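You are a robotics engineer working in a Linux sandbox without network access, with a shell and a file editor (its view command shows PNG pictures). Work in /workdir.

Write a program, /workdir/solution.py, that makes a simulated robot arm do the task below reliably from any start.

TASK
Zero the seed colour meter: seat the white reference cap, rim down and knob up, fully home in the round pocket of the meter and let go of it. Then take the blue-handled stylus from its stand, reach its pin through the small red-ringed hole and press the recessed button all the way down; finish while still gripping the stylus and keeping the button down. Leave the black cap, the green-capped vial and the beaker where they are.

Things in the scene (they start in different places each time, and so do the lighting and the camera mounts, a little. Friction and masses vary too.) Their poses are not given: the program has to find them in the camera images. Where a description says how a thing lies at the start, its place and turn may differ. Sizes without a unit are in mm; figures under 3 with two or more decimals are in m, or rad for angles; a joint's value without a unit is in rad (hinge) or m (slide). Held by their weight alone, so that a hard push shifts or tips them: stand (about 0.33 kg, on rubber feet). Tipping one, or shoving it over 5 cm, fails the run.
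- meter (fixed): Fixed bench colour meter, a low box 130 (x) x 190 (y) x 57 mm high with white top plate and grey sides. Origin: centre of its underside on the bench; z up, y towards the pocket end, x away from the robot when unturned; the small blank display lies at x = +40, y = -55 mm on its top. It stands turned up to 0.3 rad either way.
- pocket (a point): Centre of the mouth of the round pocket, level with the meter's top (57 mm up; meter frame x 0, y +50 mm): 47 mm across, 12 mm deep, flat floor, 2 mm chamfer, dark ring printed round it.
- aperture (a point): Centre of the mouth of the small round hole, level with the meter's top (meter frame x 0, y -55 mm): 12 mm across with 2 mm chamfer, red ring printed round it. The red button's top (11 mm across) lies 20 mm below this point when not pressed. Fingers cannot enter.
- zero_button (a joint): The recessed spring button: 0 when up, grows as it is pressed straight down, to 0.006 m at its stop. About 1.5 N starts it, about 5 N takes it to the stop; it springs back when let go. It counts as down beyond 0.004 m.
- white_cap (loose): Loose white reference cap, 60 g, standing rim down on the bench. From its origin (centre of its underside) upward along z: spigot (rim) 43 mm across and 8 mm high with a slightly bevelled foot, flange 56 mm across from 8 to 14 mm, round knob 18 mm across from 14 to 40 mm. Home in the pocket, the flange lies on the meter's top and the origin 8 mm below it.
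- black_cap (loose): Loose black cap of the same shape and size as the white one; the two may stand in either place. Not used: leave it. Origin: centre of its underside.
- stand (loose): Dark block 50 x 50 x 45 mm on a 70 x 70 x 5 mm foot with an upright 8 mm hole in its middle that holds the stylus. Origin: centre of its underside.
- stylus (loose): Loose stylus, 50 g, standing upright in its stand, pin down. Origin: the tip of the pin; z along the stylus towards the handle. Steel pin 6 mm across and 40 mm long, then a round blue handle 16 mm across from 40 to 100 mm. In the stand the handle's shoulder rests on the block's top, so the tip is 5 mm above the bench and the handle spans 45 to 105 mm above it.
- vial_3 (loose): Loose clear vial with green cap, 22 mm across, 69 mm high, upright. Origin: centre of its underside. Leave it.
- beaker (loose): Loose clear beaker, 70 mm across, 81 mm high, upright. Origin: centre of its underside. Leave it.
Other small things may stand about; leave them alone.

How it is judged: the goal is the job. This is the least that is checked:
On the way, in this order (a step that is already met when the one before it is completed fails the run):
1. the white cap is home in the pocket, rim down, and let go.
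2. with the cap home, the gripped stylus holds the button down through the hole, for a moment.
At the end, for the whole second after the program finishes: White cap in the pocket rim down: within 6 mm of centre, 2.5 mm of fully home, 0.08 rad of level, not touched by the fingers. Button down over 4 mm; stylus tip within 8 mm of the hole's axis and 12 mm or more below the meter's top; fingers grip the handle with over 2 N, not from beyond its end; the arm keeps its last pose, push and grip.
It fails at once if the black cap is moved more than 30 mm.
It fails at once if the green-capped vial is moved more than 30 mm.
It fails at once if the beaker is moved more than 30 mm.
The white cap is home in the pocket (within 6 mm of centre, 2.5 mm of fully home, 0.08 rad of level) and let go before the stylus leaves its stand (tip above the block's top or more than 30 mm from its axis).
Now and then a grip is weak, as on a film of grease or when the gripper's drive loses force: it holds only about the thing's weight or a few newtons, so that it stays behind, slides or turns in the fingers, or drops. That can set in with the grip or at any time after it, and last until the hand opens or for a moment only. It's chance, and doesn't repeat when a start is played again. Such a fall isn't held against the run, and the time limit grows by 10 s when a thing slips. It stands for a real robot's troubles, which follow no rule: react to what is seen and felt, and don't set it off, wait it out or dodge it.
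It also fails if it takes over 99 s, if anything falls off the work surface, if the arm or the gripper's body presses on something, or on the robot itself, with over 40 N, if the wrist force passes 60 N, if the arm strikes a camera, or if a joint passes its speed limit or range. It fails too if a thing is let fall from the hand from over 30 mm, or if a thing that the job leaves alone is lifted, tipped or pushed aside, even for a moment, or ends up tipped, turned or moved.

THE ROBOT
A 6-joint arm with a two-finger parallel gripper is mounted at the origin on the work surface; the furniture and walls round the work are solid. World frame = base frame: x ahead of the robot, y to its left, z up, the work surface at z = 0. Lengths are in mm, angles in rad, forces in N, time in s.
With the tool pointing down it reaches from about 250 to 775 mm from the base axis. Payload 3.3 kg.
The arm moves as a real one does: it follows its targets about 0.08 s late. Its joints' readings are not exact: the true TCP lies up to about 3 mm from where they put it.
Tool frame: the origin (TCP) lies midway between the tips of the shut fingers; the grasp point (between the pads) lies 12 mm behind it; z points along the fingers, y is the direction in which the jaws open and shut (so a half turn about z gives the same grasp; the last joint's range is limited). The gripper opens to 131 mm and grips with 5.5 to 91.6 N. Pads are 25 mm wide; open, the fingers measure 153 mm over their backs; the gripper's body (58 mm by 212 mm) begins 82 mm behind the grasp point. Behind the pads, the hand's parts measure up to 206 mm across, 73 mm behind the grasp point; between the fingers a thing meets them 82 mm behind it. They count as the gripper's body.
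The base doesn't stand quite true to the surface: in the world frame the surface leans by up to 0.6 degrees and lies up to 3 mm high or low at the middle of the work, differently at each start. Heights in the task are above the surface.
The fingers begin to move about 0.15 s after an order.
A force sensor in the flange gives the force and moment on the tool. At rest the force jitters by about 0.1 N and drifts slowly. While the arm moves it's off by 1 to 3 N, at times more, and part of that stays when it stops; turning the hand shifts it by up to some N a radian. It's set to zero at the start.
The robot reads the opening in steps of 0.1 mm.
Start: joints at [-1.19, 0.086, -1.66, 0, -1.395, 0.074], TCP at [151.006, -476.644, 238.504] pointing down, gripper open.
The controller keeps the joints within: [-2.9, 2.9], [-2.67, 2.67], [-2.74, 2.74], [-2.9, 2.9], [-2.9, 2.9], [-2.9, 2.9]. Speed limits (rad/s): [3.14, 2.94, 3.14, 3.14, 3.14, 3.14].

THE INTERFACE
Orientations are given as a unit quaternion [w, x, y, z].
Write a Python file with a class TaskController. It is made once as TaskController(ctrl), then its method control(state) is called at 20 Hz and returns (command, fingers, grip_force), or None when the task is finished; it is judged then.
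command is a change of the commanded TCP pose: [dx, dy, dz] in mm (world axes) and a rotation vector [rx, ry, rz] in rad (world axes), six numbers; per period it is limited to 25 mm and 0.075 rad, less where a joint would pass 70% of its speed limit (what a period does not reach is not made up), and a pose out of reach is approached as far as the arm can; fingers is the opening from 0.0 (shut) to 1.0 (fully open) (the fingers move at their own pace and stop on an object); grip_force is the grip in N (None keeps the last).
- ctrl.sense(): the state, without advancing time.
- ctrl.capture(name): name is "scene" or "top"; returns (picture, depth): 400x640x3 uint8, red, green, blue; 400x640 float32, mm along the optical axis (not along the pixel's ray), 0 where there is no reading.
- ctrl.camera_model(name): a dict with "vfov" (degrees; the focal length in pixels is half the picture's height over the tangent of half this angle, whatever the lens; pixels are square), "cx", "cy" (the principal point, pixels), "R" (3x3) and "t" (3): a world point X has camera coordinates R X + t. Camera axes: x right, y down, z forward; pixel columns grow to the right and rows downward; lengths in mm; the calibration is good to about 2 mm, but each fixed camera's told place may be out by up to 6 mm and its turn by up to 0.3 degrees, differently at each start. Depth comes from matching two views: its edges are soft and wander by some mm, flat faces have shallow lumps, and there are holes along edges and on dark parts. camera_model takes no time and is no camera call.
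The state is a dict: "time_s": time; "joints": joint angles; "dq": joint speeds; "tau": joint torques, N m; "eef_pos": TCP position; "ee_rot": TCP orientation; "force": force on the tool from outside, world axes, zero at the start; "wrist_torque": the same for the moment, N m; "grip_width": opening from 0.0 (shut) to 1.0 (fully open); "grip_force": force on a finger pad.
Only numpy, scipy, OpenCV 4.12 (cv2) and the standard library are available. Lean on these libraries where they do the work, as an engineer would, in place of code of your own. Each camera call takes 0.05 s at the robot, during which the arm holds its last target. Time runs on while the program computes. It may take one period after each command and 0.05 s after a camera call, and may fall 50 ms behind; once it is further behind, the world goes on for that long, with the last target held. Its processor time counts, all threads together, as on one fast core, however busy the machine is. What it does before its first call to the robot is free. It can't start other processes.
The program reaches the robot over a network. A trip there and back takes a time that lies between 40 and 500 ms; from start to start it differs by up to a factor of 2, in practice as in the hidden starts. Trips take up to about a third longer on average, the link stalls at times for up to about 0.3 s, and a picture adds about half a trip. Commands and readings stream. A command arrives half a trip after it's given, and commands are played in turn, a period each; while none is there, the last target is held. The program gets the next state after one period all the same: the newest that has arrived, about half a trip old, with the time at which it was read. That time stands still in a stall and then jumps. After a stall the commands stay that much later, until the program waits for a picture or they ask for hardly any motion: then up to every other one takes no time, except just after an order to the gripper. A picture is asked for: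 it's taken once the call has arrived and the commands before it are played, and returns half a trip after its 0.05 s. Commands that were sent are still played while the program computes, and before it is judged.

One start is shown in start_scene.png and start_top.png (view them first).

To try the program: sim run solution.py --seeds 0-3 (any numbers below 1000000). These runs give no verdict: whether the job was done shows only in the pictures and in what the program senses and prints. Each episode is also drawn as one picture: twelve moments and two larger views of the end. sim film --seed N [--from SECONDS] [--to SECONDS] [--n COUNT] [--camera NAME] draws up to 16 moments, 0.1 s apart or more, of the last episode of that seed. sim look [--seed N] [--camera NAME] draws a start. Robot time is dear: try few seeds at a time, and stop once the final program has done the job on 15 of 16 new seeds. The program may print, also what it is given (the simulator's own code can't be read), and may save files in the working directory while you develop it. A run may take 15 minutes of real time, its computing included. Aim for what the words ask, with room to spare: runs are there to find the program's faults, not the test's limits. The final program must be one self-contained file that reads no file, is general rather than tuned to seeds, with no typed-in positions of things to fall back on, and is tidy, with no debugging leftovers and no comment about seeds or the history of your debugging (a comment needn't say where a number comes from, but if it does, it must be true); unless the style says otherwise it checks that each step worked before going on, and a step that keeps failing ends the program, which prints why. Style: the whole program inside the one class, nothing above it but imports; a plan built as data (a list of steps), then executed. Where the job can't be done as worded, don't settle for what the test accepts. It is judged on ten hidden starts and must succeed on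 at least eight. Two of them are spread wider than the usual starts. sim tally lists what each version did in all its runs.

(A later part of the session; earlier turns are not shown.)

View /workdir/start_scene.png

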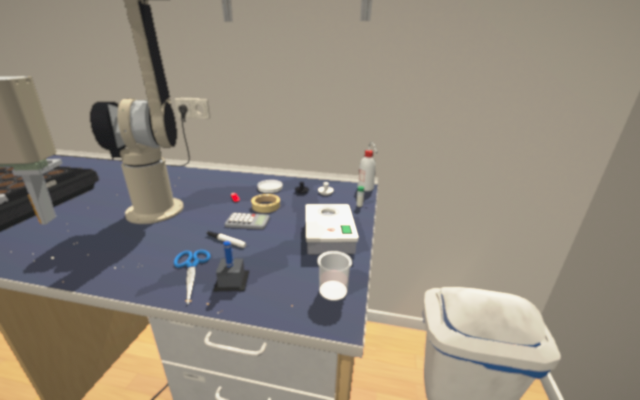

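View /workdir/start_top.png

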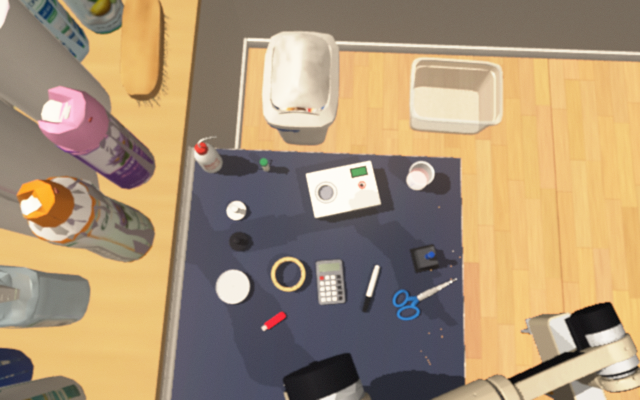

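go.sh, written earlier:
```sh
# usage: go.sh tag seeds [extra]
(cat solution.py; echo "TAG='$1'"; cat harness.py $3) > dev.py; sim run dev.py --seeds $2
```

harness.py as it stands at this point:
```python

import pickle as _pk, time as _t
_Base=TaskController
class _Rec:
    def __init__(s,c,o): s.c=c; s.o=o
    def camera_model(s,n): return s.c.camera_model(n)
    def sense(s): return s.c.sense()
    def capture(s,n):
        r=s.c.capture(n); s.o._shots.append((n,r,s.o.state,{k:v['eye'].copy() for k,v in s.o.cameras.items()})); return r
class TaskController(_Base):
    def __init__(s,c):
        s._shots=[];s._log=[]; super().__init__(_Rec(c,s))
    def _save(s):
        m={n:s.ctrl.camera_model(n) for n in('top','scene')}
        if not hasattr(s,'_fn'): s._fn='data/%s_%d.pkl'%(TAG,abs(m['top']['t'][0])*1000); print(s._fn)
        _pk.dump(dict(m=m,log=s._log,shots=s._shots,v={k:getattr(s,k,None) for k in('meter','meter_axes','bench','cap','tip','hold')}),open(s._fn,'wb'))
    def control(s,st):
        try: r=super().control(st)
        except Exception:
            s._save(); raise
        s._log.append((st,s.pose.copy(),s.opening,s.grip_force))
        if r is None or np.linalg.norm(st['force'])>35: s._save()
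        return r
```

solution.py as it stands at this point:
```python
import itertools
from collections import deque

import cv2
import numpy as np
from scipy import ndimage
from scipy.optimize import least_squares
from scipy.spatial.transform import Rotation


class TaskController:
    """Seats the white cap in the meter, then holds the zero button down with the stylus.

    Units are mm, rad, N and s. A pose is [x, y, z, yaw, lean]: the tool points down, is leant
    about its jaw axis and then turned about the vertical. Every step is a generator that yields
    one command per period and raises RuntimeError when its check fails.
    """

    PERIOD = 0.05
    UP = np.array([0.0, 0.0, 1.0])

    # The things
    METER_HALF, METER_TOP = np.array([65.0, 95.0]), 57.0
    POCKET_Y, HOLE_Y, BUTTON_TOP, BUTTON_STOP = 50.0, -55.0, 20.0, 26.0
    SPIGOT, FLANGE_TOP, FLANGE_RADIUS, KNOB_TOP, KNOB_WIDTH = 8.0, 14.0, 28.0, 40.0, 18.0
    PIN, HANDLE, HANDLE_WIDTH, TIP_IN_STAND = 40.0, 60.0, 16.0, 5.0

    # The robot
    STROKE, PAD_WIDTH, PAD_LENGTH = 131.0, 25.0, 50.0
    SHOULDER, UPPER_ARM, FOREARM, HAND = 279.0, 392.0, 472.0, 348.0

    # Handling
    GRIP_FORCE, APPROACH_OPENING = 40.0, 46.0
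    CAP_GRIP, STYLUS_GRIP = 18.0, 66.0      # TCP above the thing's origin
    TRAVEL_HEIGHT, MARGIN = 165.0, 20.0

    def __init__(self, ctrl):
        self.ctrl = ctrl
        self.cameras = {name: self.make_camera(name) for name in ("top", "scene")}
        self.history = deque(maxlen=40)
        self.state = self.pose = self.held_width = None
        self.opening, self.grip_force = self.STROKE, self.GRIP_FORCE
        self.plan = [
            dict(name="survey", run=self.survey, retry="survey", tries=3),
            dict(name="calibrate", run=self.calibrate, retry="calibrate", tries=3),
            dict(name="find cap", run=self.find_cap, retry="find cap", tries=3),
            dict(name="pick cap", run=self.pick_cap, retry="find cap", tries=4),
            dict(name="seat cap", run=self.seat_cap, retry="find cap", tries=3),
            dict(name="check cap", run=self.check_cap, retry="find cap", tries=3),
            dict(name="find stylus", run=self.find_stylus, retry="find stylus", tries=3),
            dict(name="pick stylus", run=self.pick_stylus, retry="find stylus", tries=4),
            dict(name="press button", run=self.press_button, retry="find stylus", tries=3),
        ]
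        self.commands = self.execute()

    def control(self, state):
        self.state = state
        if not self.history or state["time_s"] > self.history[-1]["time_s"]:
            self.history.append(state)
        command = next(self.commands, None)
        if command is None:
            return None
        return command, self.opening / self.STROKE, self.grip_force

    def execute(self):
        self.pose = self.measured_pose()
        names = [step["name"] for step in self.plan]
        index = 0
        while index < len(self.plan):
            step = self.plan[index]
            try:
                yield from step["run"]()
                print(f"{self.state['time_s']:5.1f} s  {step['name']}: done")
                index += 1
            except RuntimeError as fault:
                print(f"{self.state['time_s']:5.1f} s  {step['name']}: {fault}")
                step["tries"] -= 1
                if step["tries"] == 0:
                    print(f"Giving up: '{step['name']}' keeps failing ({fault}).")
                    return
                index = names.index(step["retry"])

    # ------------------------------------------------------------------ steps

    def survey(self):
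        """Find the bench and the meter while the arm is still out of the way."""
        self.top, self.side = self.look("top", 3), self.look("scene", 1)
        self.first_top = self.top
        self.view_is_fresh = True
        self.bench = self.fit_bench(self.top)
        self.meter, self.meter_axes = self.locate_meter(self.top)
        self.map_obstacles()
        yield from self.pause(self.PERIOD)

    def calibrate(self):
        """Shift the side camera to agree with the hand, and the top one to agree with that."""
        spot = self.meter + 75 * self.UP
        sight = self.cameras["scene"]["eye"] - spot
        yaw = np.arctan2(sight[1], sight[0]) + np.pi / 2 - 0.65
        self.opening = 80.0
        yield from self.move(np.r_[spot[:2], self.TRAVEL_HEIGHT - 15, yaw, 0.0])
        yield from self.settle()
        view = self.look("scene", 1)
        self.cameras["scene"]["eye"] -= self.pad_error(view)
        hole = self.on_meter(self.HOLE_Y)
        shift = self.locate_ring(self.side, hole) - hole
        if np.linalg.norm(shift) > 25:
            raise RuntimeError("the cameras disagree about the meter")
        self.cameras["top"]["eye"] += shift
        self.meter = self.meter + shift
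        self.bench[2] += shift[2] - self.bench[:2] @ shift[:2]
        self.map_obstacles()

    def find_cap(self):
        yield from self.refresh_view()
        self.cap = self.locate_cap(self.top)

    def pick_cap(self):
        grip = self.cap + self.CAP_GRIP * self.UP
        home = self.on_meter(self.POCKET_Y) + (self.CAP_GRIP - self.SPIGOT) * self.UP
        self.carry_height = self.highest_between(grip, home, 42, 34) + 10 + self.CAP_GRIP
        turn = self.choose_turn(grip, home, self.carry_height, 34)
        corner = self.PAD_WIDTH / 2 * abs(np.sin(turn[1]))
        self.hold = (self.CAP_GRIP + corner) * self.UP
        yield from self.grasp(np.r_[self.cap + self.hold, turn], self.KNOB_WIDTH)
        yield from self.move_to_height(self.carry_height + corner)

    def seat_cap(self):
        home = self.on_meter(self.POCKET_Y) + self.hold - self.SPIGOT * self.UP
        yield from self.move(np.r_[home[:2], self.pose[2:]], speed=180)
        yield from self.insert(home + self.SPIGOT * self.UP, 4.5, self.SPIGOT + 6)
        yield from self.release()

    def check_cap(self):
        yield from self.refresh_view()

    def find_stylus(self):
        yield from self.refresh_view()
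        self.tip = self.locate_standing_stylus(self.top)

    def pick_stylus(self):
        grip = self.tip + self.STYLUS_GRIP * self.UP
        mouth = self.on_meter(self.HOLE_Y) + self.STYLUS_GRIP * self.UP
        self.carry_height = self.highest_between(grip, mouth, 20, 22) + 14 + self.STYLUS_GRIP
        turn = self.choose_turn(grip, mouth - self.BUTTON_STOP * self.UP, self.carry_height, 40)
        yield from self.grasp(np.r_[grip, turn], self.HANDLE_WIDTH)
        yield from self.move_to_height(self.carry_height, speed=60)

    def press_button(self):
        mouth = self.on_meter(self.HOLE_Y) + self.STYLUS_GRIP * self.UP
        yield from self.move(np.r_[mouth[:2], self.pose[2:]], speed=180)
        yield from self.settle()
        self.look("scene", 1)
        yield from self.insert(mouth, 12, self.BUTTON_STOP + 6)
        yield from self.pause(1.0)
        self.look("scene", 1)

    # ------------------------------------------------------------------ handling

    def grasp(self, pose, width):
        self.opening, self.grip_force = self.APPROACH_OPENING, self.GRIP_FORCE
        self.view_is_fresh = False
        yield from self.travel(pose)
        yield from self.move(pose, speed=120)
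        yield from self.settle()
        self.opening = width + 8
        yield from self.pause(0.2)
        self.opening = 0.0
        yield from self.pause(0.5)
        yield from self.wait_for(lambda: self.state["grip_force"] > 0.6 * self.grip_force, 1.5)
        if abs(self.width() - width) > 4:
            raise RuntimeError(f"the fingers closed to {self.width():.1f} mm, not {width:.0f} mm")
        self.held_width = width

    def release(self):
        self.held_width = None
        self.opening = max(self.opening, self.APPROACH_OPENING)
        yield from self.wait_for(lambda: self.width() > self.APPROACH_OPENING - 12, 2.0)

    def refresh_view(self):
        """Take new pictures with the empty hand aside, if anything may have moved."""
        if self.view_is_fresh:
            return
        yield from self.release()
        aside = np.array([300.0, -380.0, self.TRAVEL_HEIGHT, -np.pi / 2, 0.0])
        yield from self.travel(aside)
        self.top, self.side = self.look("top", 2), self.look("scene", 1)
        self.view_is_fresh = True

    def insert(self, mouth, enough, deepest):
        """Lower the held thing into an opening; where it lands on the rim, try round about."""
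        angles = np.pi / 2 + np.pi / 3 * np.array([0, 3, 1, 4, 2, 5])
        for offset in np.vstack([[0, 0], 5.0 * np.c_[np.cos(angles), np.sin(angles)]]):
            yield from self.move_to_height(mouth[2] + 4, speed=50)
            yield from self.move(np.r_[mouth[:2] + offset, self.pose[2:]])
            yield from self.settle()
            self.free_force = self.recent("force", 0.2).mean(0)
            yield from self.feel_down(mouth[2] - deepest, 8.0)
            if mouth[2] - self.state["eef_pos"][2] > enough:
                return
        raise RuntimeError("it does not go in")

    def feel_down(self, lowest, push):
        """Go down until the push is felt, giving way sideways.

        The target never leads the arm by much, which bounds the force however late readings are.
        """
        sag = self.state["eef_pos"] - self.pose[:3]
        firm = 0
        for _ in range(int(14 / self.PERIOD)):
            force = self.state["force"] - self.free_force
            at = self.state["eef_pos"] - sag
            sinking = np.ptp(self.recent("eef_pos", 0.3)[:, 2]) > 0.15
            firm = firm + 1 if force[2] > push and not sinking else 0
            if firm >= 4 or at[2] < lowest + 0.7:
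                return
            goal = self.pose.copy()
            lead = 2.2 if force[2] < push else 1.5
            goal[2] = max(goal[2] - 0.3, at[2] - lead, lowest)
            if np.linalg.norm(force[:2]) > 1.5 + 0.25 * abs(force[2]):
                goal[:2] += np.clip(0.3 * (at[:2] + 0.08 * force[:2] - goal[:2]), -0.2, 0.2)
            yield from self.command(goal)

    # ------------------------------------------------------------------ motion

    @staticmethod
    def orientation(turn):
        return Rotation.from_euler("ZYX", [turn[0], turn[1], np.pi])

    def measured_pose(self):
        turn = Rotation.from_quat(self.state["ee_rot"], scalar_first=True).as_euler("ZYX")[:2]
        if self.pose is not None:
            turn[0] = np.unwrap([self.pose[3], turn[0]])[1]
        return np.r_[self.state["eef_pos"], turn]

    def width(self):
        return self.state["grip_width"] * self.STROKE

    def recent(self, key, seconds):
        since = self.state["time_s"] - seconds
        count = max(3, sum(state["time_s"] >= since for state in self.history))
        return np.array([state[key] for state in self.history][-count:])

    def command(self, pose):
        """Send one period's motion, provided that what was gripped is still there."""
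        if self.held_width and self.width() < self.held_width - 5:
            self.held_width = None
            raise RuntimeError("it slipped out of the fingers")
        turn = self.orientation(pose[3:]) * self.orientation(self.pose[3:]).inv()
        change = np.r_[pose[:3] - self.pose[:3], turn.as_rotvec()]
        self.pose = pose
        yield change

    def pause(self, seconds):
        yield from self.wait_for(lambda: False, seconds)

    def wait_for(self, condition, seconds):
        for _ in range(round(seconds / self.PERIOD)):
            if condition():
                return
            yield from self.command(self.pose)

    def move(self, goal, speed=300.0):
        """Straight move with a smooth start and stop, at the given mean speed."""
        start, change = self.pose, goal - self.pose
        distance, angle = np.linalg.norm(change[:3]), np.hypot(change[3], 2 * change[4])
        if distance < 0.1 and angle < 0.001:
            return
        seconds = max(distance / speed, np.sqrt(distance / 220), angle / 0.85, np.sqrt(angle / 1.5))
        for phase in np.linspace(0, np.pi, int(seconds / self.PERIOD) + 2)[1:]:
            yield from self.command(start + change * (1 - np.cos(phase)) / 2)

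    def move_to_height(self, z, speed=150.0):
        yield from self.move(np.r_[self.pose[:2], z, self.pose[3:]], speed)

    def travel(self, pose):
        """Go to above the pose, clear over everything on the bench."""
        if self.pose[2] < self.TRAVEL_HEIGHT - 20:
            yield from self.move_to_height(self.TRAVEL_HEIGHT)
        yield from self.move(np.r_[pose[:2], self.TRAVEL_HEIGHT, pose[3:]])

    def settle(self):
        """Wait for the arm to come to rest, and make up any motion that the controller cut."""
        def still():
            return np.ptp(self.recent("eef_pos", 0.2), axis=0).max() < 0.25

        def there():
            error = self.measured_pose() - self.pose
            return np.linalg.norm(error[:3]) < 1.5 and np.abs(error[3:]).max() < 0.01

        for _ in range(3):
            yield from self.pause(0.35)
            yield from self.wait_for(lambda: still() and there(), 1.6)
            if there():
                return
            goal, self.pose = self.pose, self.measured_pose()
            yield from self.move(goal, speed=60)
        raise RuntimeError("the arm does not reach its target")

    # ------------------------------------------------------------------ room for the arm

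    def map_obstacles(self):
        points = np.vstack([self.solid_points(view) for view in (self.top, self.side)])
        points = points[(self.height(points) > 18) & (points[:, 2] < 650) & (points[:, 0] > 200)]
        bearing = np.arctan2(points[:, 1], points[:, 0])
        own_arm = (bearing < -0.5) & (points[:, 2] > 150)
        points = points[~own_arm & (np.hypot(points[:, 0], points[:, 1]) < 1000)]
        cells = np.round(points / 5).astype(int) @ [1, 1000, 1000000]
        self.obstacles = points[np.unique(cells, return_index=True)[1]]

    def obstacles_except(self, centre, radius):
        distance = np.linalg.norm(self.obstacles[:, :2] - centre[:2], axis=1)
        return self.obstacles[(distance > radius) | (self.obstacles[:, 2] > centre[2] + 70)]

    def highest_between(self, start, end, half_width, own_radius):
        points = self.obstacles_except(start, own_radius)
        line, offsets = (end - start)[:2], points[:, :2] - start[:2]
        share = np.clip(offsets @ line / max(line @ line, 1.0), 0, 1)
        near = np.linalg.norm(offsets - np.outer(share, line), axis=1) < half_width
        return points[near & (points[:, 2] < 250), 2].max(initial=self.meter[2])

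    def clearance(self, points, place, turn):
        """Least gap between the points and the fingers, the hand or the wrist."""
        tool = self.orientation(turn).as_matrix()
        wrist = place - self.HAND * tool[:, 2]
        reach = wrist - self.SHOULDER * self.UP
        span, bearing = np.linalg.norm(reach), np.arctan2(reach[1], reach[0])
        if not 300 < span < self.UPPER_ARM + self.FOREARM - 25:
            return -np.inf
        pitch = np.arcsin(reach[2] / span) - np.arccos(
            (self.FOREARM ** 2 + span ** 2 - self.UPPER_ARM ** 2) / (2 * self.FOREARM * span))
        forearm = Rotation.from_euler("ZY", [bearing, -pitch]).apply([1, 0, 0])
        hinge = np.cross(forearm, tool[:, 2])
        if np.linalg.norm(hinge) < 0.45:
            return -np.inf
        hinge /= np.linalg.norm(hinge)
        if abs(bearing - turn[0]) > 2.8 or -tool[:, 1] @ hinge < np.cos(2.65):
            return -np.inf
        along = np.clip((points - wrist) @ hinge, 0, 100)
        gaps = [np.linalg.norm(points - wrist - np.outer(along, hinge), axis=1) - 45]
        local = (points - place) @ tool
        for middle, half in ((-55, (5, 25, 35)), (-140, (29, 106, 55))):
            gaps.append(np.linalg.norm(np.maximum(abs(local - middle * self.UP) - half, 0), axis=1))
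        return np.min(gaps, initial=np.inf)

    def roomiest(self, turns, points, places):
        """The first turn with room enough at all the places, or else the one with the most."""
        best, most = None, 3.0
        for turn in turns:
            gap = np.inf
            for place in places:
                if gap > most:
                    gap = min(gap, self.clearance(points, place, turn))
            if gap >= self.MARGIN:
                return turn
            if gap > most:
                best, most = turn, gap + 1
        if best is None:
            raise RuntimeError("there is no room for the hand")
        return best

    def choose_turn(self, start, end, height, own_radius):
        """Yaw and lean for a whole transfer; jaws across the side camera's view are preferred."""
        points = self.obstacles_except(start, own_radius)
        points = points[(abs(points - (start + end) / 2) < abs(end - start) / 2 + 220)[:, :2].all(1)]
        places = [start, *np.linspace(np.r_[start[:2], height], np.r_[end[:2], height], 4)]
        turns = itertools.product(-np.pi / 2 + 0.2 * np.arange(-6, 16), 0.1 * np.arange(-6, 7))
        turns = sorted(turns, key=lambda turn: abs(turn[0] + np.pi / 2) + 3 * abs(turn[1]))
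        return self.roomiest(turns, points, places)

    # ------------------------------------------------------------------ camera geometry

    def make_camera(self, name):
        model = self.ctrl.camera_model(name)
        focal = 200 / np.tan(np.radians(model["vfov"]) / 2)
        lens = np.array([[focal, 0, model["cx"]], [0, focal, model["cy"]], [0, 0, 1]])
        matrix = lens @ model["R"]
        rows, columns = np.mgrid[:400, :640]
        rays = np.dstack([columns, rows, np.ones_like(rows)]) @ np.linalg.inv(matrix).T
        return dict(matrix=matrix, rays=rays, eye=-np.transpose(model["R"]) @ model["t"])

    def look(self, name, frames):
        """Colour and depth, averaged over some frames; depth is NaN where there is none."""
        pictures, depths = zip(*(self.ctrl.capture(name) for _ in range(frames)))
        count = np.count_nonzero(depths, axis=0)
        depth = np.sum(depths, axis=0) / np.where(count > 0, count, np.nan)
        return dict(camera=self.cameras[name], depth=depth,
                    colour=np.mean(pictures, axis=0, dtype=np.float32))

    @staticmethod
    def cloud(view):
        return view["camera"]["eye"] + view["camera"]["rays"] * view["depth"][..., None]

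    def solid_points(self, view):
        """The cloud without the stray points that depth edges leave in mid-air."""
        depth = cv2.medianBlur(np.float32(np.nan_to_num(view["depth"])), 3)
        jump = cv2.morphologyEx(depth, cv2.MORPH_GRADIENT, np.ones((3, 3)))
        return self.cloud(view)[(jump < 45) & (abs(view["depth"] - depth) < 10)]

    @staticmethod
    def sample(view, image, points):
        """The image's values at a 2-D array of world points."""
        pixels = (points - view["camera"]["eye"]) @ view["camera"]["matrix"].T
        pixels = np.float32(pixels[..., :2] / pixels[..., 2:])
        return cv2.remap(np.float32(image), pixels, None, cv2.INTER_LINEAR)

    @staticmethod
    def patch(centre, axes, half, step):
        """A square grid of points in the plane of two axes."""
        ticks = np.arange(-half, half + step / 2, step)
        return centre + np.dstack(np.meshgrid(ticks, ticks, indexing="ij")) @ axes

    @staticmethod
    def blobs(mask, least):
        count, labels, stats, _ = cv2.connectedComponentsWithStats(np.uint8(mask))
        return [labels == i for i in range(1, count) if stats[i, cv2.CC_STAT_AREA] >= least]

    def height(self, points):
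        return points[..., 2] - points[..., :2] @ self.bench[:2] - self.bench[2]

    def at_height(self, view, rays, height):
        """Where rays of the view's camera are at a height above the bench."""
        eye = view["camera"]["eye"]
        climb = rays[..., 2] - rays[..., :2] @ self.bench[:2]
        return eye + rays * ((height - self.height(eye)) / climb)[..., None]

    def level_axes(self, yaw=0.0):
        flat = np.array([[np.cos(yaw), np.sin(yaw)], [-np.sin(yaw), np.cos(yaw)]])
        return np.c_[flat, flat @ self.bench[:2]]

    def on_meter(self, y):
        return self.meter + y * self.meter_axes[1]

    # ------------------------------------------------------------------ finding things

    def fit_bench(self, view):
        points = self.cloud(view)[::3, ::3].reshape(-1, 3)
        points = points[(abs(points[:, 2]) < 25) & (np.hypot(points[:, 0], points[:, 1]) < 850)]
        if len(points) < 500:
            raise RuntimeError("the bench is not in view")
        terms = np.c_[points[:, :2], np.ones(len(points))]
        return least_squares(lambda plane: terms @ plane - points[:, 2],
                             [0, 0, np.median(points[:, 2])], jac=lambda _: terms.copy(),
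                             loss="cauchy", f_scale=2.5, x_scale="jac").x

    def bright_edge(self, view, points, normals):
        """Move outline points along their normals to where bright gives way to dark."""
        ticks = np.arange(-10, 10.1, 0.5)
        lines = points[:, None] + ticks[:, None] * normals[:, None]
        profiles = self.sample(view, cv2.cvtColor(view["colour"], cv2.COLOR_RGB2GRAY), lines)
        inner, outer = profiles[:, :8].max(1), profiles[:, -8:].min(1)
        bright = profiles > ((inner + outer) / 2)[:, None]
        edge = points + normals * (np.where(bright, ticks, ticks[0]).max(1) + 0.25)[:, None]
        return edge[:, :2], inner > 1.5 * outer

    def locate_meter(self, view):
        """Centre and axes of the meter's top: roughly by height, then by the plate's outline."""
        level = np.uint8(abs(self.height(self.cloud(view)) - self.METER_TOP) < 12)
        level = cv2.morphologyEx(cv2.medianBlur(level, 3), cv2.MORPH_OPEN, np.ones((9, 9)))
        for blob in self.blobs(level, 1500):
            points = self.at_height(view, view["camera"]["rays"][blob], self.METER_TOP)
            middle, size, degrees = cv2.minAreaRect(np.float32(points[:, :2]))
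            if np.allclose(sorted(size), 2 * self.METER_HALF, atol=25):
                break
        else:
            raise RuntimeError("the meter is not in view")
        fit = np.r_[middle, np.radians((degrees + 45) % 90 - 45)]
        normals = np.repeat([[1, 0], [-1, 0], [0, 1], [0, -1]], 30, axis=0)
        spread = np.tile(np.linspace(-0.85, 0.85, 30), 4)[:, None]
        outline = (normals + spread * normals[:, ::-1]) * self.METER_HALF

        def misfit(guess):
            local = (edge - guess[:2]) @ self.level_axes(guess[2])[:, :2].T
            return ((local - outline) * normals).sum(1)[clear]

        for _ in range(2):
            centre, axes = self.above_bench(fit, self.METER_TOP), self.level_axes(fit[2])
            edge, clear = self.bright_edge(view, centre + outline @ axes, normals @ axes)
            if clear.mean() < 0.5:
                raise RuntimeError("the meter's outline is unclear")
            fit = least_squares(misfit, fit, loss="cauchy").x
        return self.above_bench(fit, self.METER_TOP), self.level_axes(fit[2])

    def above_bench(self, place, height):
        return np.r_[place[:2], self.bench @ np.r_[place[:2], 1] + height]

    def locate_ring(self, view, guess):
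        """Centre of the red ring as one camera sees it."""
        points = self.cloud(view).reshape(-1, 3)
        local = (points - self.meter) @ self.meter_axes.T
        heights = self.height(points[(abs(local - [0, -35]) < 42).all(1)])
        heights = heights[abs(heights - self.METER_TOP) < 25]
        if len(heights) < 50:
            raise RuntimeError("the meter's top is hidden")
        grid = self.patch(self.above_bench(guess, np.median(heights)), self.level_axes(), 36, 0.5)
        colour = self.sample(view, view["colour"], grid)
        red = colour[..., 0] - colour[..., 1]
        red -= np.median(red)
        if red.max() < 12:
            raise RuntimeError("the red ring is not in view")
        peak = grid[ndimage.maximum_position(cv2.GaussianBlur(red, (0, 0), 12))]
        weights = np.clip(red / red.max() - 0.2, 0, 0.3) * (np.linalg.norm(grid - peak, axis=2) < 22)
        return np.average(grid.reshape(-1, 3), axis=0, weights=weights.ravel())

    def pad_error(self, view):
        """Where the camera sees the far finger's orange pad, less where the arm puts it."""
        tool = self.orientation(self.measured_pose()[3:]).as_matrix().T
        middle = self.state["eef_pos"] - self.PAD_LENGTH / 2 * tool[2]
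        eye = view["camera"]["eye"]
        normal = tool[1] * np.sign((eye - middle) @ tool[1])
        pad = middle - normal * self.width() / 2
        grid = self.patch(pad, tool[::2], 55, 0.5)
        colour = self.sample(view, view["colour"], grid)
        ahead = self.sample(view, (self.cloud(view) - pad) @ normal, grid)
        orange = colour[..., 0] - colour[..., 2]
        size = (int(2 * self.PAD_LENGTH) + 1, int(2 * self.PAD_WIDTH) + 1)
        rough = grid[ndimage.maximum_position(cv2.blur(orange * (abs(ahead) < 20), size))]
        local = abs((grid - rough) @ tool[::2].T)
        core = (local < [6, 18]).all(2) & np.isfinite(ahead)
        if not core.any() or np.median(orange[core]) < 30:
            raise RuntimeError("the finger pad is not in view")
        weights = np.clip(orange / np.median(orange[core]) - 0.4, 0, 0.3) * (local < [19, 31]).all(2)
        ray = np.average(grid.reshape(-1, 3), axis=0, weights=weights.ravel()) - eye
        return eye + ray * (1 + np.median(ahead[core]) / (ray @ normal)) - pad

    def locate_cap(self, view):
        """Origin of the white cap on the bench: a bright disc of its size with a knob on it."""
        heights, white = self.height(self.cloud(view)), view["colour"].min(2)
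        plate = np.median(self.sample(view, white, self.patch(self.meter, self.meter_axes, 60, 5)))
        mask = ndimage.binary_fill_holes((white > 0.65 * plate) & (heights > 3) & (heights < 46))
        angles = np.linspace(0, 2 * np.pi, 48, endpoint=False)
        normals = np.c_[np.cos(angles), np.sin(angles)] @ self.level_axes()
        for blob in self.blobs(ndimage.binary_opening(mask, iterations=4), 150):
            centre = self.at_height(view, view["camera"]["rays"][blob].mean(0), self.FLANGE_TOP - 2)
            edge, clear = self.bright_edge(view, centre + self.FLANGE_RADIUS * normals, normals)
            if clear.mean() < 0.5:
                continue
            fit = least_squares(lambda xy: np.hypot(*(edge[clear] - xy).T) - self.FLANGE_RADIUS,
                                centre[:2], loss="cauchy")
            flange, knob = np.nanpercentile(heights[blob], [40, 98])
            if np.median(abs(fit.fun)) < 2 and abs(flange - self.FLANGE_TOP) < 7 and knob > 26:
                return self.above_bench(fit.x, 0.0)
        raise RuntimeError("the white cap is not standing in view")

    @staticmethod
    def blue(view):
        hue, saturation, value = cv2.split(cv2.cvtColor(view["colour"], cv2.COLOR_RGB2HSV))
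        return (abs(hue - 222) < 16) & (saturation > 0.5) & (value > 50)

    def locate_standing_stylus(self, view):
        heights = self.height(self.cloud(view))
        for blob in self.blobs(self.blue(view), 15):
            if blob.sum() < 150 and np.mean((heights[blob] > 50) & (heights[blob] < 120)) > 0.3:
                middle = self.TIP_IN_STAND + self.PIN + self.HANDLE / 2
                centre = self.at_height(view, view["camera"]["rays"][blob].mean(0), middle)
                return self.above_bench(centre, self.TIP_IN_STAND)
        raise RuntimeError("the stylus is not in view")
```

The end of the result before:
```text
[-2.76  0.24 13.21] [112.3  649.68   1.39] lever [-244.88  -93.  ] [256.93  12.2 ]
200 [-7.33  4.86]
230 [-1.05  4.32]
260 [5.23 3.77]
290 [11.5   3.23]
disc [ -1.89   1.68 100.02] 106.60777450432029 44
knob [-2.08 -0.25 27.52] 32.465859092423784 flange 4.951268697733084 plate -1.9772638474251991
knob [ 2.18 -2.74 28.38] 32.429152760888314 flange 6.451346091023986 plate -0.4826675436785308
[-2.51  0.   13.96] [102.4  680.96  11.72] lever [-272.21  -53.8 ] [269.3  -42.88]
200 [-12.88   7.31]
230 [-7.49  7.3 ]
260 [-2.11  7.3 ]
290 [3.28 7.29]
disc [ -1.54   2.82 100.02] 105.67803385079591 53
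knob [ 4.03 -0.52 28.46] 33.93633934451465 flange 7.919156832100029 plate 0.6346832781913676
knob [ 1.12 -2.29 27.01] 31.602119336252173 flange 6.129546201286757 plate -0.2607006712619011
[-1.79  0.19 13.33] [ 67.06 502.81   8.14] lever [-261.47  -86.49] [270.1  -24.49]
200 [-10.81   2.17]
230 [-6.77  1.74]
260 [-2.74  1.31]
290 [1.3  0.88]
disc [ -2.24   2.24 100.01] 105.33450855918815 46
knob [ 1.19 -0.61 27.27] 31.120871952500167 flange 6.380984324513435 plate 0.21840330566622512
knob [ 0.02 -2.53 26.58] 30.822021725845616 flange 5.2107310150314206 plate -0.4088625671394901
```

```bash
cd /workdir; python3 - <<'E'
s=open('solution.py').read()
def between(a,b,new):
    global s
    i=s.index(a); j=s.index(b,i) if b else len(s); s=s[:i]+new+s[j:]
def rep(a,b):
    global s
    assert s.count(a)==1,a; s=s.replace(a,b)
between('    # The robot\n','    def control','''    # The robot
    STROKE, PAD_WIDTH, PAD_LENGTH, PAD_THICKNESS, FINGER_THICKNESS = 131.0, 25.0, 50.0, 3.0, 11.0
    SHOULDER, UPPER_ARM, FOREARM, WRIST_TO_TCP, SENSOR_TO_TCP = 279.0, 392.0, 472.0, 348.0, 265.0

    # Handling
    CAP_GRIP, STYLUS_GRIP = 20.0, 64.0      # from the thing's origin to the TCP
    WIDE, NARROW = 46.0, 30.0               # openings for approaching a thing
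    TRAVEL_HEIGHT, CARRY_GAP, MARGIN = 165.0, 20.0, 20.0
    FIRM_PUSH = 8.0
    BEST_YAW = -np.pi / 2                   # the side camera looks between the fingers

    def __init__(self, ctrl):
        self.ctrl = ctrl
        self.cameras = {name: self.make_camera(name) for name in ("top", "scene")}
        self.history = deque(maxlen=40)
        self.state = self.pose = self.aside = self.free_force = None
        self.opening, self.grip_force = self.STROKE, None
        self.held_width = self.hold = None  # hold: from the held thing's origin to the TCP
        self.first_top = self.top = self.side = self.obstacles = None
        self.bench = self.meter = self.meter_axes = self.cap = self.tip = self.stylus_axis = None
        self.view_is_fresh = self.cap_is_home = False
        # After a fault the plan goes on from the step named in "retry".
        self.plan = [
            dict(name="survey", run=self.survey, retry="survey", tries=3),
            dict(name="calibrate", run=self.calibrate, retry="calibrate", tries=3),
            dict(name="find cap", run=self.find_cap, retry="find cap", tries=3),
            dict(name="pick cap", run=self.pick_cap, retry="find cap", tries=4,
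                 skip=lambda: self.cap_is_home),
            dict(name="seat cap", run=self.seat_cap, retry="find cap", tries=3,
                 skip=lambda: self.cap_is_home),
            dict(name="check cap", run=self.check_cap, retry="pick cap", tries=3),
            dict(name="find stylus", run=self.find_stylus, retry="find stylus", tries=4),
            dict(name="pick stylus", run=self.pick_stylus, retry="find stylus", tries=4),
            dict(name="press button", run=self.press_button, retry="find stylus", tries=3),
        ]
        self.commands = self.execute()

''')
rep("        self.pose = self.measured_pose()\n        names","        self.pose = self.aside = self.measured_pose()\n        names")
rep('''            try:
                yield from step''','''            if "skip" in step and step["skip"]():
                index += 1
                continue
            try:
                yield from step''')
rep('''                index = names.index''','''                self.view_is_fresh = False
                index = names.index''')
rep('self.top, self.side = self.look("top", 3), self.look("scene", 1)','self.top, self.side = self.look("top", 3), self.look("scene", 2)')
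rep('''        view = self.look("scene", 1)
        self.cameras["scene"]["eye"] -= self.pad_error(view)''','''        self.cameras["scene"]["eye"] -= self.pad_error(self.look("scene", 2))''')
between('    def find_cap','    # ------------------------------------------------------------------ motion','''    def find_cap(self):
        yield from self.refresh_view()
        self.cap = self.locate_cap_on_meter()
        self.cap_is_home = self.cap is not None and self.looks_seated()
        if self.cap is None:
            self.cap = self.locate_cap_on_bench()

    def pick_cap(self):
        if self.cap is None:
            raise RuntimeError("the white cap has not been found")
        grip = self.cap + self.CAP_GRIP * self.UP
        pocket = self.on_meter(self.POCKET_Y)
        points = self.obstacles_near(grip, pocket, self.cap, self.cap + self.KNOB_TOP * self.UP, 34)
        floor = self.highest_between(points, grip, pocket, 42) + self.CARRY_GAP
        path = np.linspace(*(np.r_[end[:2], floor + self.CAP_GRIP] for end in (grip, pocket)), 4)
        turn = self.roomiest(self.turns(0.1 * np.arange(-6, 7)), points, [grip, *path], self.WIDE)
        self.hold = (self.CAP_GRIP + self.pad_dip(turn[1])) * self.UP
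        yield from self.approach(np.r_[self.cap + self.hold, turn], self.WIDE)
        yield from self.close_on(self.KNOB_WIDTH, 30.0)
        yield from self.move_to_height(floor + self.hold[2], speed=90)

    def seat_cap(self):
        mouth = self.on_meter(self.POCKET_Y) + self.hold
        yield from self.move(np.r_[mouth[:2], self.pose[2:]], speed=180)
        yield from self.move_to_height(mouth[2] + 16, speed=60)
        yield from self.settle()
        yield from self.feel_down(mouth[2] - self.SPIGOT - 5)
        yield from self.release()

    def check_cap(self):
        yield from self.find_cap()
        if not self.cap_is_home:
            raise RuntimeError("the white cap is not home in the pocket")

    def find_stylus(self):
        yield from self.refresh_view()
        self.tip, self.stylus_axis = self.locate_stylus()
        for _ in range(15):
            before, self.top = self.tip, self.look("top", 2)
            self.tip, self.stylus_axis = self.locate_stylus()
            if np.linalg.norm((self.tip - before)[:2]) < 2:
                return
        raise RuntimeError("the stylus does not come to rest")

    def pick_stylus(self):
        """Grip the handle however the stylus stands or lies, and lift it pin down."""
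        axis, hole = self.stylus_axis, self.on_meter(self.HOLE_Y)
        upright, lying = axis[2] > 0.997, axis[2] < 0.7
        grip = self.tip + self.STYLUS_GRIP * axis
        pressed = hole + (self.STYLUS_GRIP - self.BUTTON_STOP) * self.UP
        end = self.tip + (self.PIN + self.HANDLE) * axis
        points = self.obstacles_near(grip, hole, self.tip, end, 15 if lying else 40)
        if upright:
            turn = self.roomiest(self.turns([0.0]), points, [grip, pressed], self.WIDE)
            yield from self.approach(np.r_[grip, turn], self.WIDE)
            yield from self.close_on(self.HANDLE_WIDTH, 40.0)
            self.hold = self.STYLUS_GRIP * self.UP
            floor = self.highest_between(points, grip, hole, 22) + self.CARRY_GAP
            yield from self.move_to_height(floor + self.STYLUS_GRIP, speed=70)
            return

        heading, tilt = np.arctan2(axis[1], axis[0]), np.arccos(axis[2])
        leans = np.arange(0.7, 0.1, -0.1) if lying else (tilt, 0.0)
        turns = [(heading + k * np.pi, lean * (-1.0) ** k) for lean in leans for k in (-1, 0, 1)]
        turns.sort(key=lambda turn: abs(turn[0] + 0.4) - 5 * abs(turn[1]))
        opening = self.NARROW if lying else self.WIDE
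        turn = self.roomiest(turns, points, [grip], opening)
        lean = turn[1] - tilt * np.cos(turn[0] - heading)
        final = self.roomiest(self.turns([lean]), points, [pressed], self.HANDLE_WIDTH)
        if lying:
            touch = grip + (self.pad_dip(turn[1]) - self.HANDLE_WIDTH / 2) * self.UP
            yield from self.approach(np.r_[touch + 10 * self.UP, turn], opening)
            yield from self.feel_down(touch[2] - 4, push=3.0)
            yield from self.unload()
        else:
            yield from self.approach(np.r_[grip, turn], opening)
        yield from self.close_on(self.HANDLE_WIDTH, 70.0 if lying else 40.0)
        righting = self.orientation(final) * self.orientation(turn).inv()
        self.hold = righting.apply(self.state["eef_pos"] - self.tip)
        if not lying:
            yield from self.move(self.pose + np.r_[30 * axis, 0, 0], speed=60)
        floor = self.highest_between(points, grip, hole, 80 if lying else 40) + self.CARRY_GAP
        yield from self.move_to_height(floor + self.hold[2])
        if lying:
            yield from self.move(np.r_[self.pose[:3], final[0], 0.0])
        yield from self.move(np.r_[hole[:2] + self.hold[:2], self.pose[2], final])

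    def press_button(self):
        """Put the pin through the hole, searching if it lands beside it, and push to the stop."""
        hole = self.on_meter(self.HOLE_Y)
        angles = self.pose[3] + np.pi / 3 * np.array([0, 3, 1, 4, 2, 5])
        offsets = deque([np.zeros(2), *(6.0 * np.c_[np.cos(angles), np.sin(angles)])])
        for _ in range(len(offsets)):
            yield from self.move(np.r_[(hole + self.hold)[:2] + offsets[0], self.pose[2:]], 180)
            yield from self.settle()
            self.allow_for_slide()
            yield from self.move_to_height(hole[2] + self.hold[2] + 7, speed=60)
            yield from self.settle()
            firm = yield from self.feel_down(hole[2] + self.hold[2] - self.BUTTON_STOP - 8)
            self.allow_for_slide()
            depth = hole[2] + self.hold[2] - self.state["eef_pos"][2]
            if depth > self.BUTTON_TOP - 2:
                break
            if not firm or not (yield from self.straighten()):
                offsets.popleft()
            yield from self.move_to_height(max(hole[2] + self.hold[2], self.pose[2]) + 7, speed=60)
        else:
            raise RuntimeError("the pin does not find the hole")
        if self.hold[2] > self.PIN + self.HANDLE - 18:
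            raise RuntimeError("the grip has slid to the end of the handle")
        yield from self.pause(0.5)
        push = (self.recent("force", 0.3) - self.free_force)[:, 2]
        if not firm or push.min() < self.FIRM_PUSH - 1 or self.state["grip_force"] < 10:
            raise RuntimeError("the stylus gives way before the button is at its stop")
        print(f"Holding the button at its stop with {push.mean():.1f} N, tip {depth:.0f} mm deep.")

    # ------------------------------------------------------------------ handling

    def pad_dip(self, lean):
        """How far a leaning pad's corner reaches below the TCP."""
        return self.PAD_WIDTH / 2 * abs(np.sin(lean))

    def approach(self, pose, opening):
        self.opening, self.view_is_fresh = opening, False
        yield from self.travel(np.r_[pose[:2], self.TRAVEL_HEIGHT, pose[3:]])
        yield from self.move(pose, speed=110)
        yield from self.settle()

    def close_on(self, width, force):
        """Shut the fingers, gently over the last stretch, and check what they hold."""
        self.grip_force = force
        for self.opening in np.linspace(min(self.opening, width + 16), width - 4, 10):
            yield from self.pause(self.PERIOD)
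        self.opening = 0.0
        yield from self.pause(0.3)
        yield from self.wait_for(lambda: self.state["grip_force"] > 0.7 * force, 1.5)
        if abs(self.width() - width) > 4:
            raise RuntimeError(f"the fingers closed to {self.width():.1f} mm, not {width:.0f} mm")
        if self.state["grip_force"] < 0.3 * force:
            raise RuntimeError(f"the grip reaches only {self.state['grip_force']:.1f} N")
        self.held_width = width

    def unload(self):
        """Rise just enough to stop pressing down; fingers that move while pressing can wedge."""
        yield from self.move_to_height(max(self.pose[2], self.state["eef_pos"][2] + 1.0))
        yield from self.pause(0.4)

    def release(self):
        self.held_width = None
        if self.opening < self.WIDE:
            yield from self.unload()
            self.opening = self.WIDE
            yield from self.wait_for(lambda: self.width() > self.NARROW, 2.0)

    def refresh_view(self):
        """Take new pictures with the empty hand aside, if anything may have moved."""
        if not self.view_is_fresh:
            yield from self.release()
            yield from self.travel(self.aside)
            self.top, self.side = self.look("top", 2), self.look("scene", 2)
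            self.map_obstacles()
            self.view_is_fresh = True

    def feel_down(self, lowest, push=FIRM_PUSH):
        """Go down, giving way sideways; tell whether something firm was met above the limit.

        The target never leads the arm by much, which bounds the force however late readings are.
        """
        self.free_force = self.recent("force", 0.2).mean(0)
        sag = np.clip(self.state["eef_pos"] - self.pose[:3], -0.4, 0.4)
        firm = 0
        for _ in range(round(16 / self.PERIOD)):
            force = self.state["force"] - self.free_force
            at = self.state["eef_pos"] - sag
            sinking = np.ptp(self.recent("eef_pos", 0.3)[:, 2]) > 0.15
            sideways = np.linalg.norm(force[:2]) > 1.5 + 0.3 * abs(force[2])
            firm = firm + 1 if force[2] > push and not sinking else 0
            if firm >= (20 if sideways else 4):
                return True
            if at[2] < lowest:
                break
            goal = self.pose.copy()
            goal[2] = max(goal[2] - 0.3, at[2] - 2.2)
            if force[2] > 1.6 * push:
                goal[2] = max(self.pose[2], at[2] - 1.6)
            if sideways:
                goal[:2] += np.clip(0.3 * (at[:2] + 0.08 * force[:2] - goal[:2]), -0.2, 0.2)
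            yield from self.command(goal)
        return False

    def straighten(self):
        """Lift the pin off the meter; if the load's moment shows it askew, lean to right it."""
        def load():
            yield from self.pause(0.5)
            return np.array([self.recent(key, 0.4).mean(0) for key in ("force", "wrist_torque")])

        pressing = yield from load()
        yield from self.move_to_height(self.pose[2] + 8, speed=60)
        yield from self.settle()
        force, moment = pressing - (yield from load())
        tool = self.orientation(self.pose[3:])
        jaw, along = tool.as_matrix().T[1:]
        expected = np.cross(self.SENSOR_TO_TCP * along - self.hold, force)
        astray = (1000 * moment - expected) @ jaw / max(force[2], self.FIRM_PUSH)
        if abs(astray) < 6:
            return False
        pivot = (self.PIN + self.HANDLE - self.hold[2]) / 2 * self.UP
        angle = np.arcsin(np.clip(astray / (self.hold + pivot)[2], -0.5, 0.5))
        goal = self.pose + [0, 0, 10, 0, angle]
        self.hold = self.hold + pivot - (self.orientation(goal[3:]) * tool.inv()).apply(pivot)
        yield from self.move(goal)
        return True

    def allow_for_slide(self):
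        """See where the held handle ends, and correct the hold if it has clearly slid."""
        view = self.look("scene", 1)
        tip = self.state["eef_pos"] - self.hold
        sight = tip + self.PIN * self.UP - view["camera"]["eye"]
        across = np.cross(sight, self.UP) / np.hypot(*sight[:2])
        rise = np.arange(0.0, 110.0)
        strip = tip + rise[:, None, None] * self.UP + np.arange(-4, 5)[:, None] * across
        colour = self.sample(view, view["colour"], strip)
        blue = ndimage.uniform_filter1d(colour[..., 2] - colour[..., 0], 3, axis=1).max(1)
        handle = ndimage.binary_opening(blue > 0.65 * np.percentile(blue, 80), np.ones(12))
        if blue.max() > 35 and 25 < handle.sum() < 75:
            slide = self.PIN + 1 - rise[handle][0]
            print("   slide", slide, handle.sum(), blue.max())
            if abs(slide) > 5:
                self.hold = self.hold + slide * self.UP

''')
rep('''        """Go to above the pose, clear over everything on the bench."""''','''        """Rise clear of everything on the bench, then go to the pose."""''')
rep("        yield from self.move(np.r_[pose[:2], self.TRAVEL_HEIGHT, pose[3:]])\n\n    def settle","        yield from self.move(pose)\n\n    def settle")
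rep("points = points[(self.height(points) > 18) &","points = points[(self.height(points) > 10) &")
between('    def obstacles_except','        tool = self.orientation(turn).as_matrix()','''    @staticmethod
    def distance_to_segment(points, start, end):
        line, offsets = end - start, points - start
        share = np.clip(offsets @ line / max(line @ line, 1.0), 0, 1)
        return np.linalg.norm(offsets - np.outer(share, line), axis=1)

    def obstacles_near(self, start, end, foot, head, radius):
        """Obstacles round a transfer, less the thing itself, which reaches from foot to head."""
        near = self.distance_to_segment(self.obstacles[:, :2], start[:2], end[:2]) < 450
        return self.obstacles[near & (self.distance_to_segment(self.obstacles, foot, head) > radius)]

    def highest_between(self, points, start, end, half_width):
        near = self.distance_to_segment(points[:, :2], start[:2], end[:2]) < half_width
        return points[near & (points[:, 2] < 250), 2].max(initial=self.meter[2])

    def clearance(self, points, place, turn, opening):
        """Least gap between the points and the wrist, hand or fingers; -inf if out of reach."""
''')
rep("self.HAND *","self.WRIST_TO_TCP *")
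rep("if np.linalg.norm(hinge) < 0.45:","if not -0.6 < forearm @ tool[:, 2] < 0.93:")
between("        along = np.clip((points - wrist)","    # ------------------------------------------------------------------ camera geometry",'''        points = points[(abs(points - (place + wrist) / 2) < abs(place - wrist) / 2 + 170).all(1)]
        motor = self.distance_to_segment(points, wrist, wrist + 100 * hinge) - 45
        local = (points[points[:, 2] > place[2] + 4] - place) @ tool

        def box(middle, *half):
            return np.linalg.norm(np.maximum(abs(local - middle * self.UP) - half, 0), axis=1)

        fingers = box(-42, self.PAD_WIDTH / 2, opening / 2 + self.FINGER_THICKNESS, 42)
        # The fingers need only a quarter of the gap that the rest does.
        return np.r_[motor, box(-140, 29, 106, 55), 4 * fingers].min(initial=np.inf)

    def turns(self, leans):
        """Yaws combined with the given leans, the handiest first."""
        turns = itertools.product(self.BEST_YAW + 0.2 * np.arange(-6, 19), leans)
        return sorted(turns, key=lambda turn: abs(turn[0] - self.BEST_YAW) + 3 * abs(turn[1]))

    def roomiest(self, turns, points, places, opening):
        """The first turn with room enough at all the places, or else the one with the most."""
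        best, most = None, 2.0
        for turn in turns:
            gap = np.inf
            for place in places:
                if gap > most:
                    gap = min(gap, self.clearance(points, place, turn, opening))
            if gap >= self.MARGIN:
                return turn
            if gap > most:
                best, most = turn, min(gap + 1, self.MARGIN - 1)
        if best is None:
            raise RuntimeError("there is no room for the hand")
        return best

''')
rep("pad = middle - normal * self.width() / 2","pad = middle - normal * (self.width() + self.PAD_THICKNESS) / 2")
rep("(self.cloud(view) - pad) @ normal, grid)","(self.cloud(view) - pad) @ normal, grid) - self.PAD_THICKNESS / 2")
rep('''    def locate_cap(self, view):
        """Origin of the white cap on the bench: a bright disc of its size with a knob on it."""
''','''    def locate_cap_on_bench(self):
        """Origin of the white cap: a bright disc of its size with a knob on it."""
        view = self.top
''')
between("    @staticmethod\n    def blue",None,'''    def locate_cap_on_meter(self):
        """Origin of the cap from its knob's height, as white on white has no outline; or None."""
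        knobs = []
        for view in (self.top, self.side):
            points = self.cloud(view).reshape(-1, 3)
            points = points[(abs((points - self.meter) @ self.meter_axes.T) < self.METER_HALF).all(1)]
            rise = self.height(points) - self.METER_TOP
            raised = (rise > 20) & (rise < 55)
            if raised.sum() < 15:
                return None
            rough = knobs[0] if knobs else np.median(points[raised], axis=0)
            raised &= np.linalg.norm((points - rough)[:, :2], axis=1) < 25
            top = rise[raised].max(initial=0)
            if top < 26:
                return None
            weights = np.maximum(rise[raised] - (top - 14), 0)
            knobs.append(np.average(points[raised], axis=0, weights=weights))
        # The side camera sees more of the knob's near side than of its far side.
        sight = knobs[1] - self.side["camera"]["eye"]
        place = (knobs[0] + 2 * (knobs[1] + 2.5 * sight / np.hypot(*sight[:2]))) / 3
        return self.above_bench(place, self.METER_TOP + np.clip(top - self.KNOB_TOP, -self.SPIGOT, 3))

    def looks_seated(self):
        """Whether the cap is over the pocket with its flange down on all sides that can be seen."""
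        pocket = self.on_meter(self.POCKET_Y)
        points = self.cloud(self.side).reshape(-1, 3)
        heights, offsets = self.height(points), (points - pocket)[:, :2] @ [1, 1j]
        radius = abs(offsets)
        angle = np.angle(offsets * ((self.side["camera"]["eye"] - pocket)[:2] @ [1, -1j]))
        plate = np.median(heights[(abs(radius - 39) < 4) & (abs(angle) < 1.7)])
        flange = [np.median(heights[(abs(radius - 19.5) < 4) & (abs(angle - side) < 0.5)])
                  for side in (-1.3, 0.0, 1.3)]
        print("   seat", (self.cap - pocket).round(1), np.round(flange - plate, 1))
        return (np.linalg.norm((self.cap - pocket)[:2]) < 8
                and max(flange) - plate < self.FLANGE_TOP - self.SPIGOT + 2.2)

    def locate_stylus(self):
        """Tip and axis of the stylus: in its stand, leaning in the hole, or lying after a fall."""
        view, before = self.top, self.first_top["colour"]
        rays, heights = view["camera"]["rays"], self.height(self.cloud(view))
        hue, saturation, value = cv2.split(cv2.cvtColor(view["colour"], cv2.COLOR_RGB2HSV))
        blue = (abs(hue - 222) < 16) & (saturation > 0.5) & (value > 50)
        change = np.linalg.norm(view["colour"] - before, axis=2)
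        blue &= ~(heights > 160) & (~(heights < 35) | (change > 40))
        for blob in self.blobs(ndimage.binary_closing(blue, iterations=2), 20):
            seen = blob & np.isfinite(heights)
            if seen.sum() < 10:
                continue
            top = np.percentile(heights[seen], 95)
            if top > 90:
                # The handle's flat end faces the light, so it is the brightest part.
                weights = np.clip(value[blob] / value[blob].max() - 0.7, 0, 0.2)
                return self.standing_stylus(np.average(rays[blob], axis=0, weights=weights), top)
            level = np.percentile(heights[seen], 70) - 5
            for surface in (0.0, self.METER_TOP):
                if abs(level - surface - self.HANDLE_WIDTH / 2) < 6:
                    level = surface + self.HANDLE_WIDTH / 2
            points = self.at_height(view, rays[blob], level)
            middle = points.mean(0)
            axis = np.linalg.svd(points - middle, full_matrices=False)[2][0]
            along = (points - middle) @ axis
            if 40 < np.ptp(along) < 75:
                pins = middle + np.outer([1, -1], np.arange(40, 66))[..., None] * axis
                ahead, behind = self.sample(view, change, pins).mean(1)
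                axis = axis if behind > ahead else -axis
                return middle - (self.PIN + self.HANDLE / 2) * axis, axis
        raise RuntimeError("the stylus is not in view")

    def standing_stylus(self, ray, top):
        """Tip and axis from the top camera's ray through the handle's end."""
        length = self.PIN + self.HANDLE
        pivot = self.on_meter(self.HOLE_Y) - (self.BUTTON_TOP / 2 + 1) * self.UP
        end = self.at_height(self.top, ray, self.METER_TOP - self.BUTTON_TOP + length - 3)
        if top > 115 and np.linalg.norm((end - pivot)[:2]) < 45:
            axis = (end - pivot) / np.linalg.norm(end - pivot)
            return pivot - (self.BUTTON_TOP / 2 - 1) * axis, axis
        end = self.at_height(self.top, ray, self.TIP_IN_STAND + length)
        return end - length * self.UP, self.UP
''')
open('solution.py','w').write(s)
h=open('harness.py').read()
h=h.replace("if r is None or","if r is None or len(s._log)%300==9999 or")
h+='''    def feel_down(s,lowest,**k):
        p=s.pose.copy(); r=yield from super().feel_down(lowest,**k)
        print('   feel',r,'above lowest %.1f'%(s.state['eef_pos'][2]-lowest),'side',(s.pose-p)[:2].round(1),'F',(s.state['force']-s.free_force).round(1),'pose',s.pose.round(2).tolist()); return r
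'''
h=h.replace("len(s._log)%300==9999 or ","")
open('harness.py','w').write(h)
E
time sh go.sh b 3-8
```

```text
seed 3: ran (40.62 s, 0.07 s of it while the program computed)
  peaks (forces smoothed over 0.04 s; joint_speed as a share of its limit): {'wrist_N': 21.62, 'joint_speed': 0.51}
  printed:
      1.3 s  survey: done
      3.9 s  calibrate: done
      3.9 s  find cap: done
      9.4 s  pick cap: done
       feel True above lowest 4.4 side [0. 0.] F [-6.8  2.5 20.9] pose [558.19, 63.5, 63.38, -1.57, 0.0]
     16.9 s  seat cap: done
       seat [ 0.7  0.2 -8. ] [6.5 5.7 5.4]
     19.9 s  check cap: done
     19.9 s  find stylus: done
     26.2 s  pick stylus: done
       slide -5.0 42 90.48502
       feel True above lowest 7.6 side [0. 0.] F [-2.5  0.7 13.9] pose [563.61, -41.36, 90.46, -1.57, 0.0]
       slide -5.0 41 87.61719
    Holding the button at its stop with 13.9 N, tip 26 mm deep.
     39.2 s  press button: done
    data/b_29447.pkl
seed 4: ran (41.43 s, 0.06 s of it while the program computed)
  peaks (forces smoothed over 0.04 s; joint_speed as a share of its limit): {'wrist_N': 14.24, 'joint_speed': 0.58}
  printed:
      1.3 s  survey: done
      3.7 s  calibrate: done
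      3.7 s  find cap: done
      9.3 s  pick cap: done
       feel True above lowest 4.7 side [0. 0.] F [-3.8  1.2 14.7] pose [582.5, -22.87, 70.33, -1.57, 0.0]
     17.9 s  seat cap: done
       seat [ 1.5 -0.1 -7.9] [5.6 3.5 5.8]
     20.7 s  check cap: done
     20.7 s  find stylus: done
     27.0 s  pick stylus: done
       slide -7.0 42 76.43848
       feel True above lowest 3.4 side [0. 0.] F [-2.6  0.7 14.1] pose [555.83, -124.43, 85.61, -1.57, 0.0]
       slide -11.0 54 73.166664
    Holding the button at its stop with 14.1 N, tip 20 mm deep.
     40.0 s  press button: done
    data/b_52885.pkl
seed 5: ran (38.47 s)
  peaks (forces smoothed over 0.04 s; joint_speed as a share of its limit): {'wrist_N': 19.62, 'joint_speed': 0.57}
  printed:
      1.4 s  survey: done
      3.9 s  calibrate: done
      3.9 s  find cap: done
      9.2 s  pick cap: done
       feel True above lowest 5.2 side [-1.7  0.5] F [-6.7  0.3 19.1] pose [587.64, 10.79, 64.76, -1.57, 0.0]
     16.9 s  seat cap: done
       seat [-1.3  1.4 -8. ] [4.5 5.4 5.6]
     19.8 s  check cap: done
     19.8 s  find stylus: done
     26.3 s  pick stylus: done
       slide -8.0 41 84.91406
       feel True above lowest 14.8 side [0. 0.] F [-2.   0.4 13.9] pose [572.4, -93.31, 89.34, -1.57, 0.0]
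       slide 0.0 41 84.54883
    Holding the button at its stop with 13.8 N, tip 19 mm deep.
     37.0 s  press button: done
    data/b_39485.pkl
seed 6: ran (42.21 s, 0.19 s of it while the program computed)
  peaks (forces smoothed over 0.04 s; joint_speed as a share of its limit): {'wrist_N': 15.24, 'joint_speed': 0.45}
  printed:
      1.6 s  survey: done
      4.6 s  calibrate: done
      4.6 s  find cap: done
     10.2 s  pick cap: done
       feel True above lowest 4.4 side [0. 0.] F [-2.9 -1.2 15.3] pose [633.25, 123.63, 73.27, -1.57, 0.3]
     19.1 s  seat cap: done
       seat [ 1.5  1.4 -8. ] [5.4 4.6 4.6]
     22.4 s  check cap: done
     22.4 s  find stylus: done
     28.9 s  pick stylus: done
       slide -6.0 43 82.26302
       feel True above lowest 13.3 side [0. 0.] F [-2.3  0.3 11.8] pose [625.69, 18.91, 95.72, -1.57, 0.0]
       slide 0.0 43 79.39323
    Holding the button at its stop with 12.0 N, tip 21 mm deep.
     40.7 s  press button: done
    data/b_1138.pkl
seed 7: ran (39.05 s)
  peaks (forces smoothed over 0.04 s; joint_speed as a share of its limit): {'wrist_N': 16.08, 'joint_speed': 0.52}
  printed:
      1.2 s  survey: done
      4.2 s  calibrate: done
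      4.2 s  find cap: done
      9.5 s  pick cap: done
       feel True above lowest 4.5 side [0. 0.] F [-3.4 -1.3 16.5] pose [597.05, 139.4, 70.2, -1.57, 0.0]
     17.2 s  seat cap: done
       seat [ 1.7  1.2 -8. ] [4.3 5.  6. ]
     20.4 s  check cap: done
     20.4 s  find stylus: done
     26.6 s  pick stylus: done
       slide -8.0 44 70.54004
       feel True above lowest 14.1 side [0. 0.] F [-2.5 -0.3 13. ] pose [580.09, 35.78, 94.43, -1.57, 0.0]
       slide 1.0 45 71.395836
    Holding the button at its stop with 13.1 N, tip 20 mm deep.
     37.6 s  press button: done
    data/b_7978.pkl
seed 8: ran (45.58 s, 0.05 s of it while the program computed)
  peaks (forces smoothed over 0.04 s; joint_speed as a share of its limit): {'wrist_N': 15.64, 'joint_speed': 0.57}
  printed:
      1.8 s  survey: done
      4.8 s  calibrate: done
      4.8 s  find cap: done
     10.5 s  pick cap: done
       feel True above lowest 12.5 side [0. 0.] F [-3.9  1.3 15.5] pose [532.45, 150.62, 75.56, -1.57, 0.0]
     17.8 s  seat cap: done
       seat [-0.9  4.1 -8. ] [5.8 5.7 5.2]
     20.9 s  check cap: done
     20.9 s  find stylus: done
     28.1 s  pick stylus: done
       slide -3.0 45 62.27474
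       feel True above lowest 7.0 side [0. 0.] F [-2.   0.2 14.7] pose [550.25, 47.14, 93.79, -1.57, 0.0]
       slide -4.0 42 61.98047
    Holding the button at its stop with 14.6 N, tip 27 mm deep.
     44.0 s  press button: done
    data/b_63588.pkl
seed 3 drawn, picture: /workdir/pics/film_15_3.png
seed 4 drawn, picture: /workdir/pics/film_15_4.png
seed 5 drawn, picture: /workdir/pics/film_15_5.png
seed 6 drawn, picture: /workdir/pics/film_15_6.png
seed 7 drawn, picture: /workdir/pics/film_15_7.png
seed 8 drawn, picture: /workdir/pics/film_15_8.png
6 run

real	1m40.657s
user	0m0.029s
sys	0m0.014s
```

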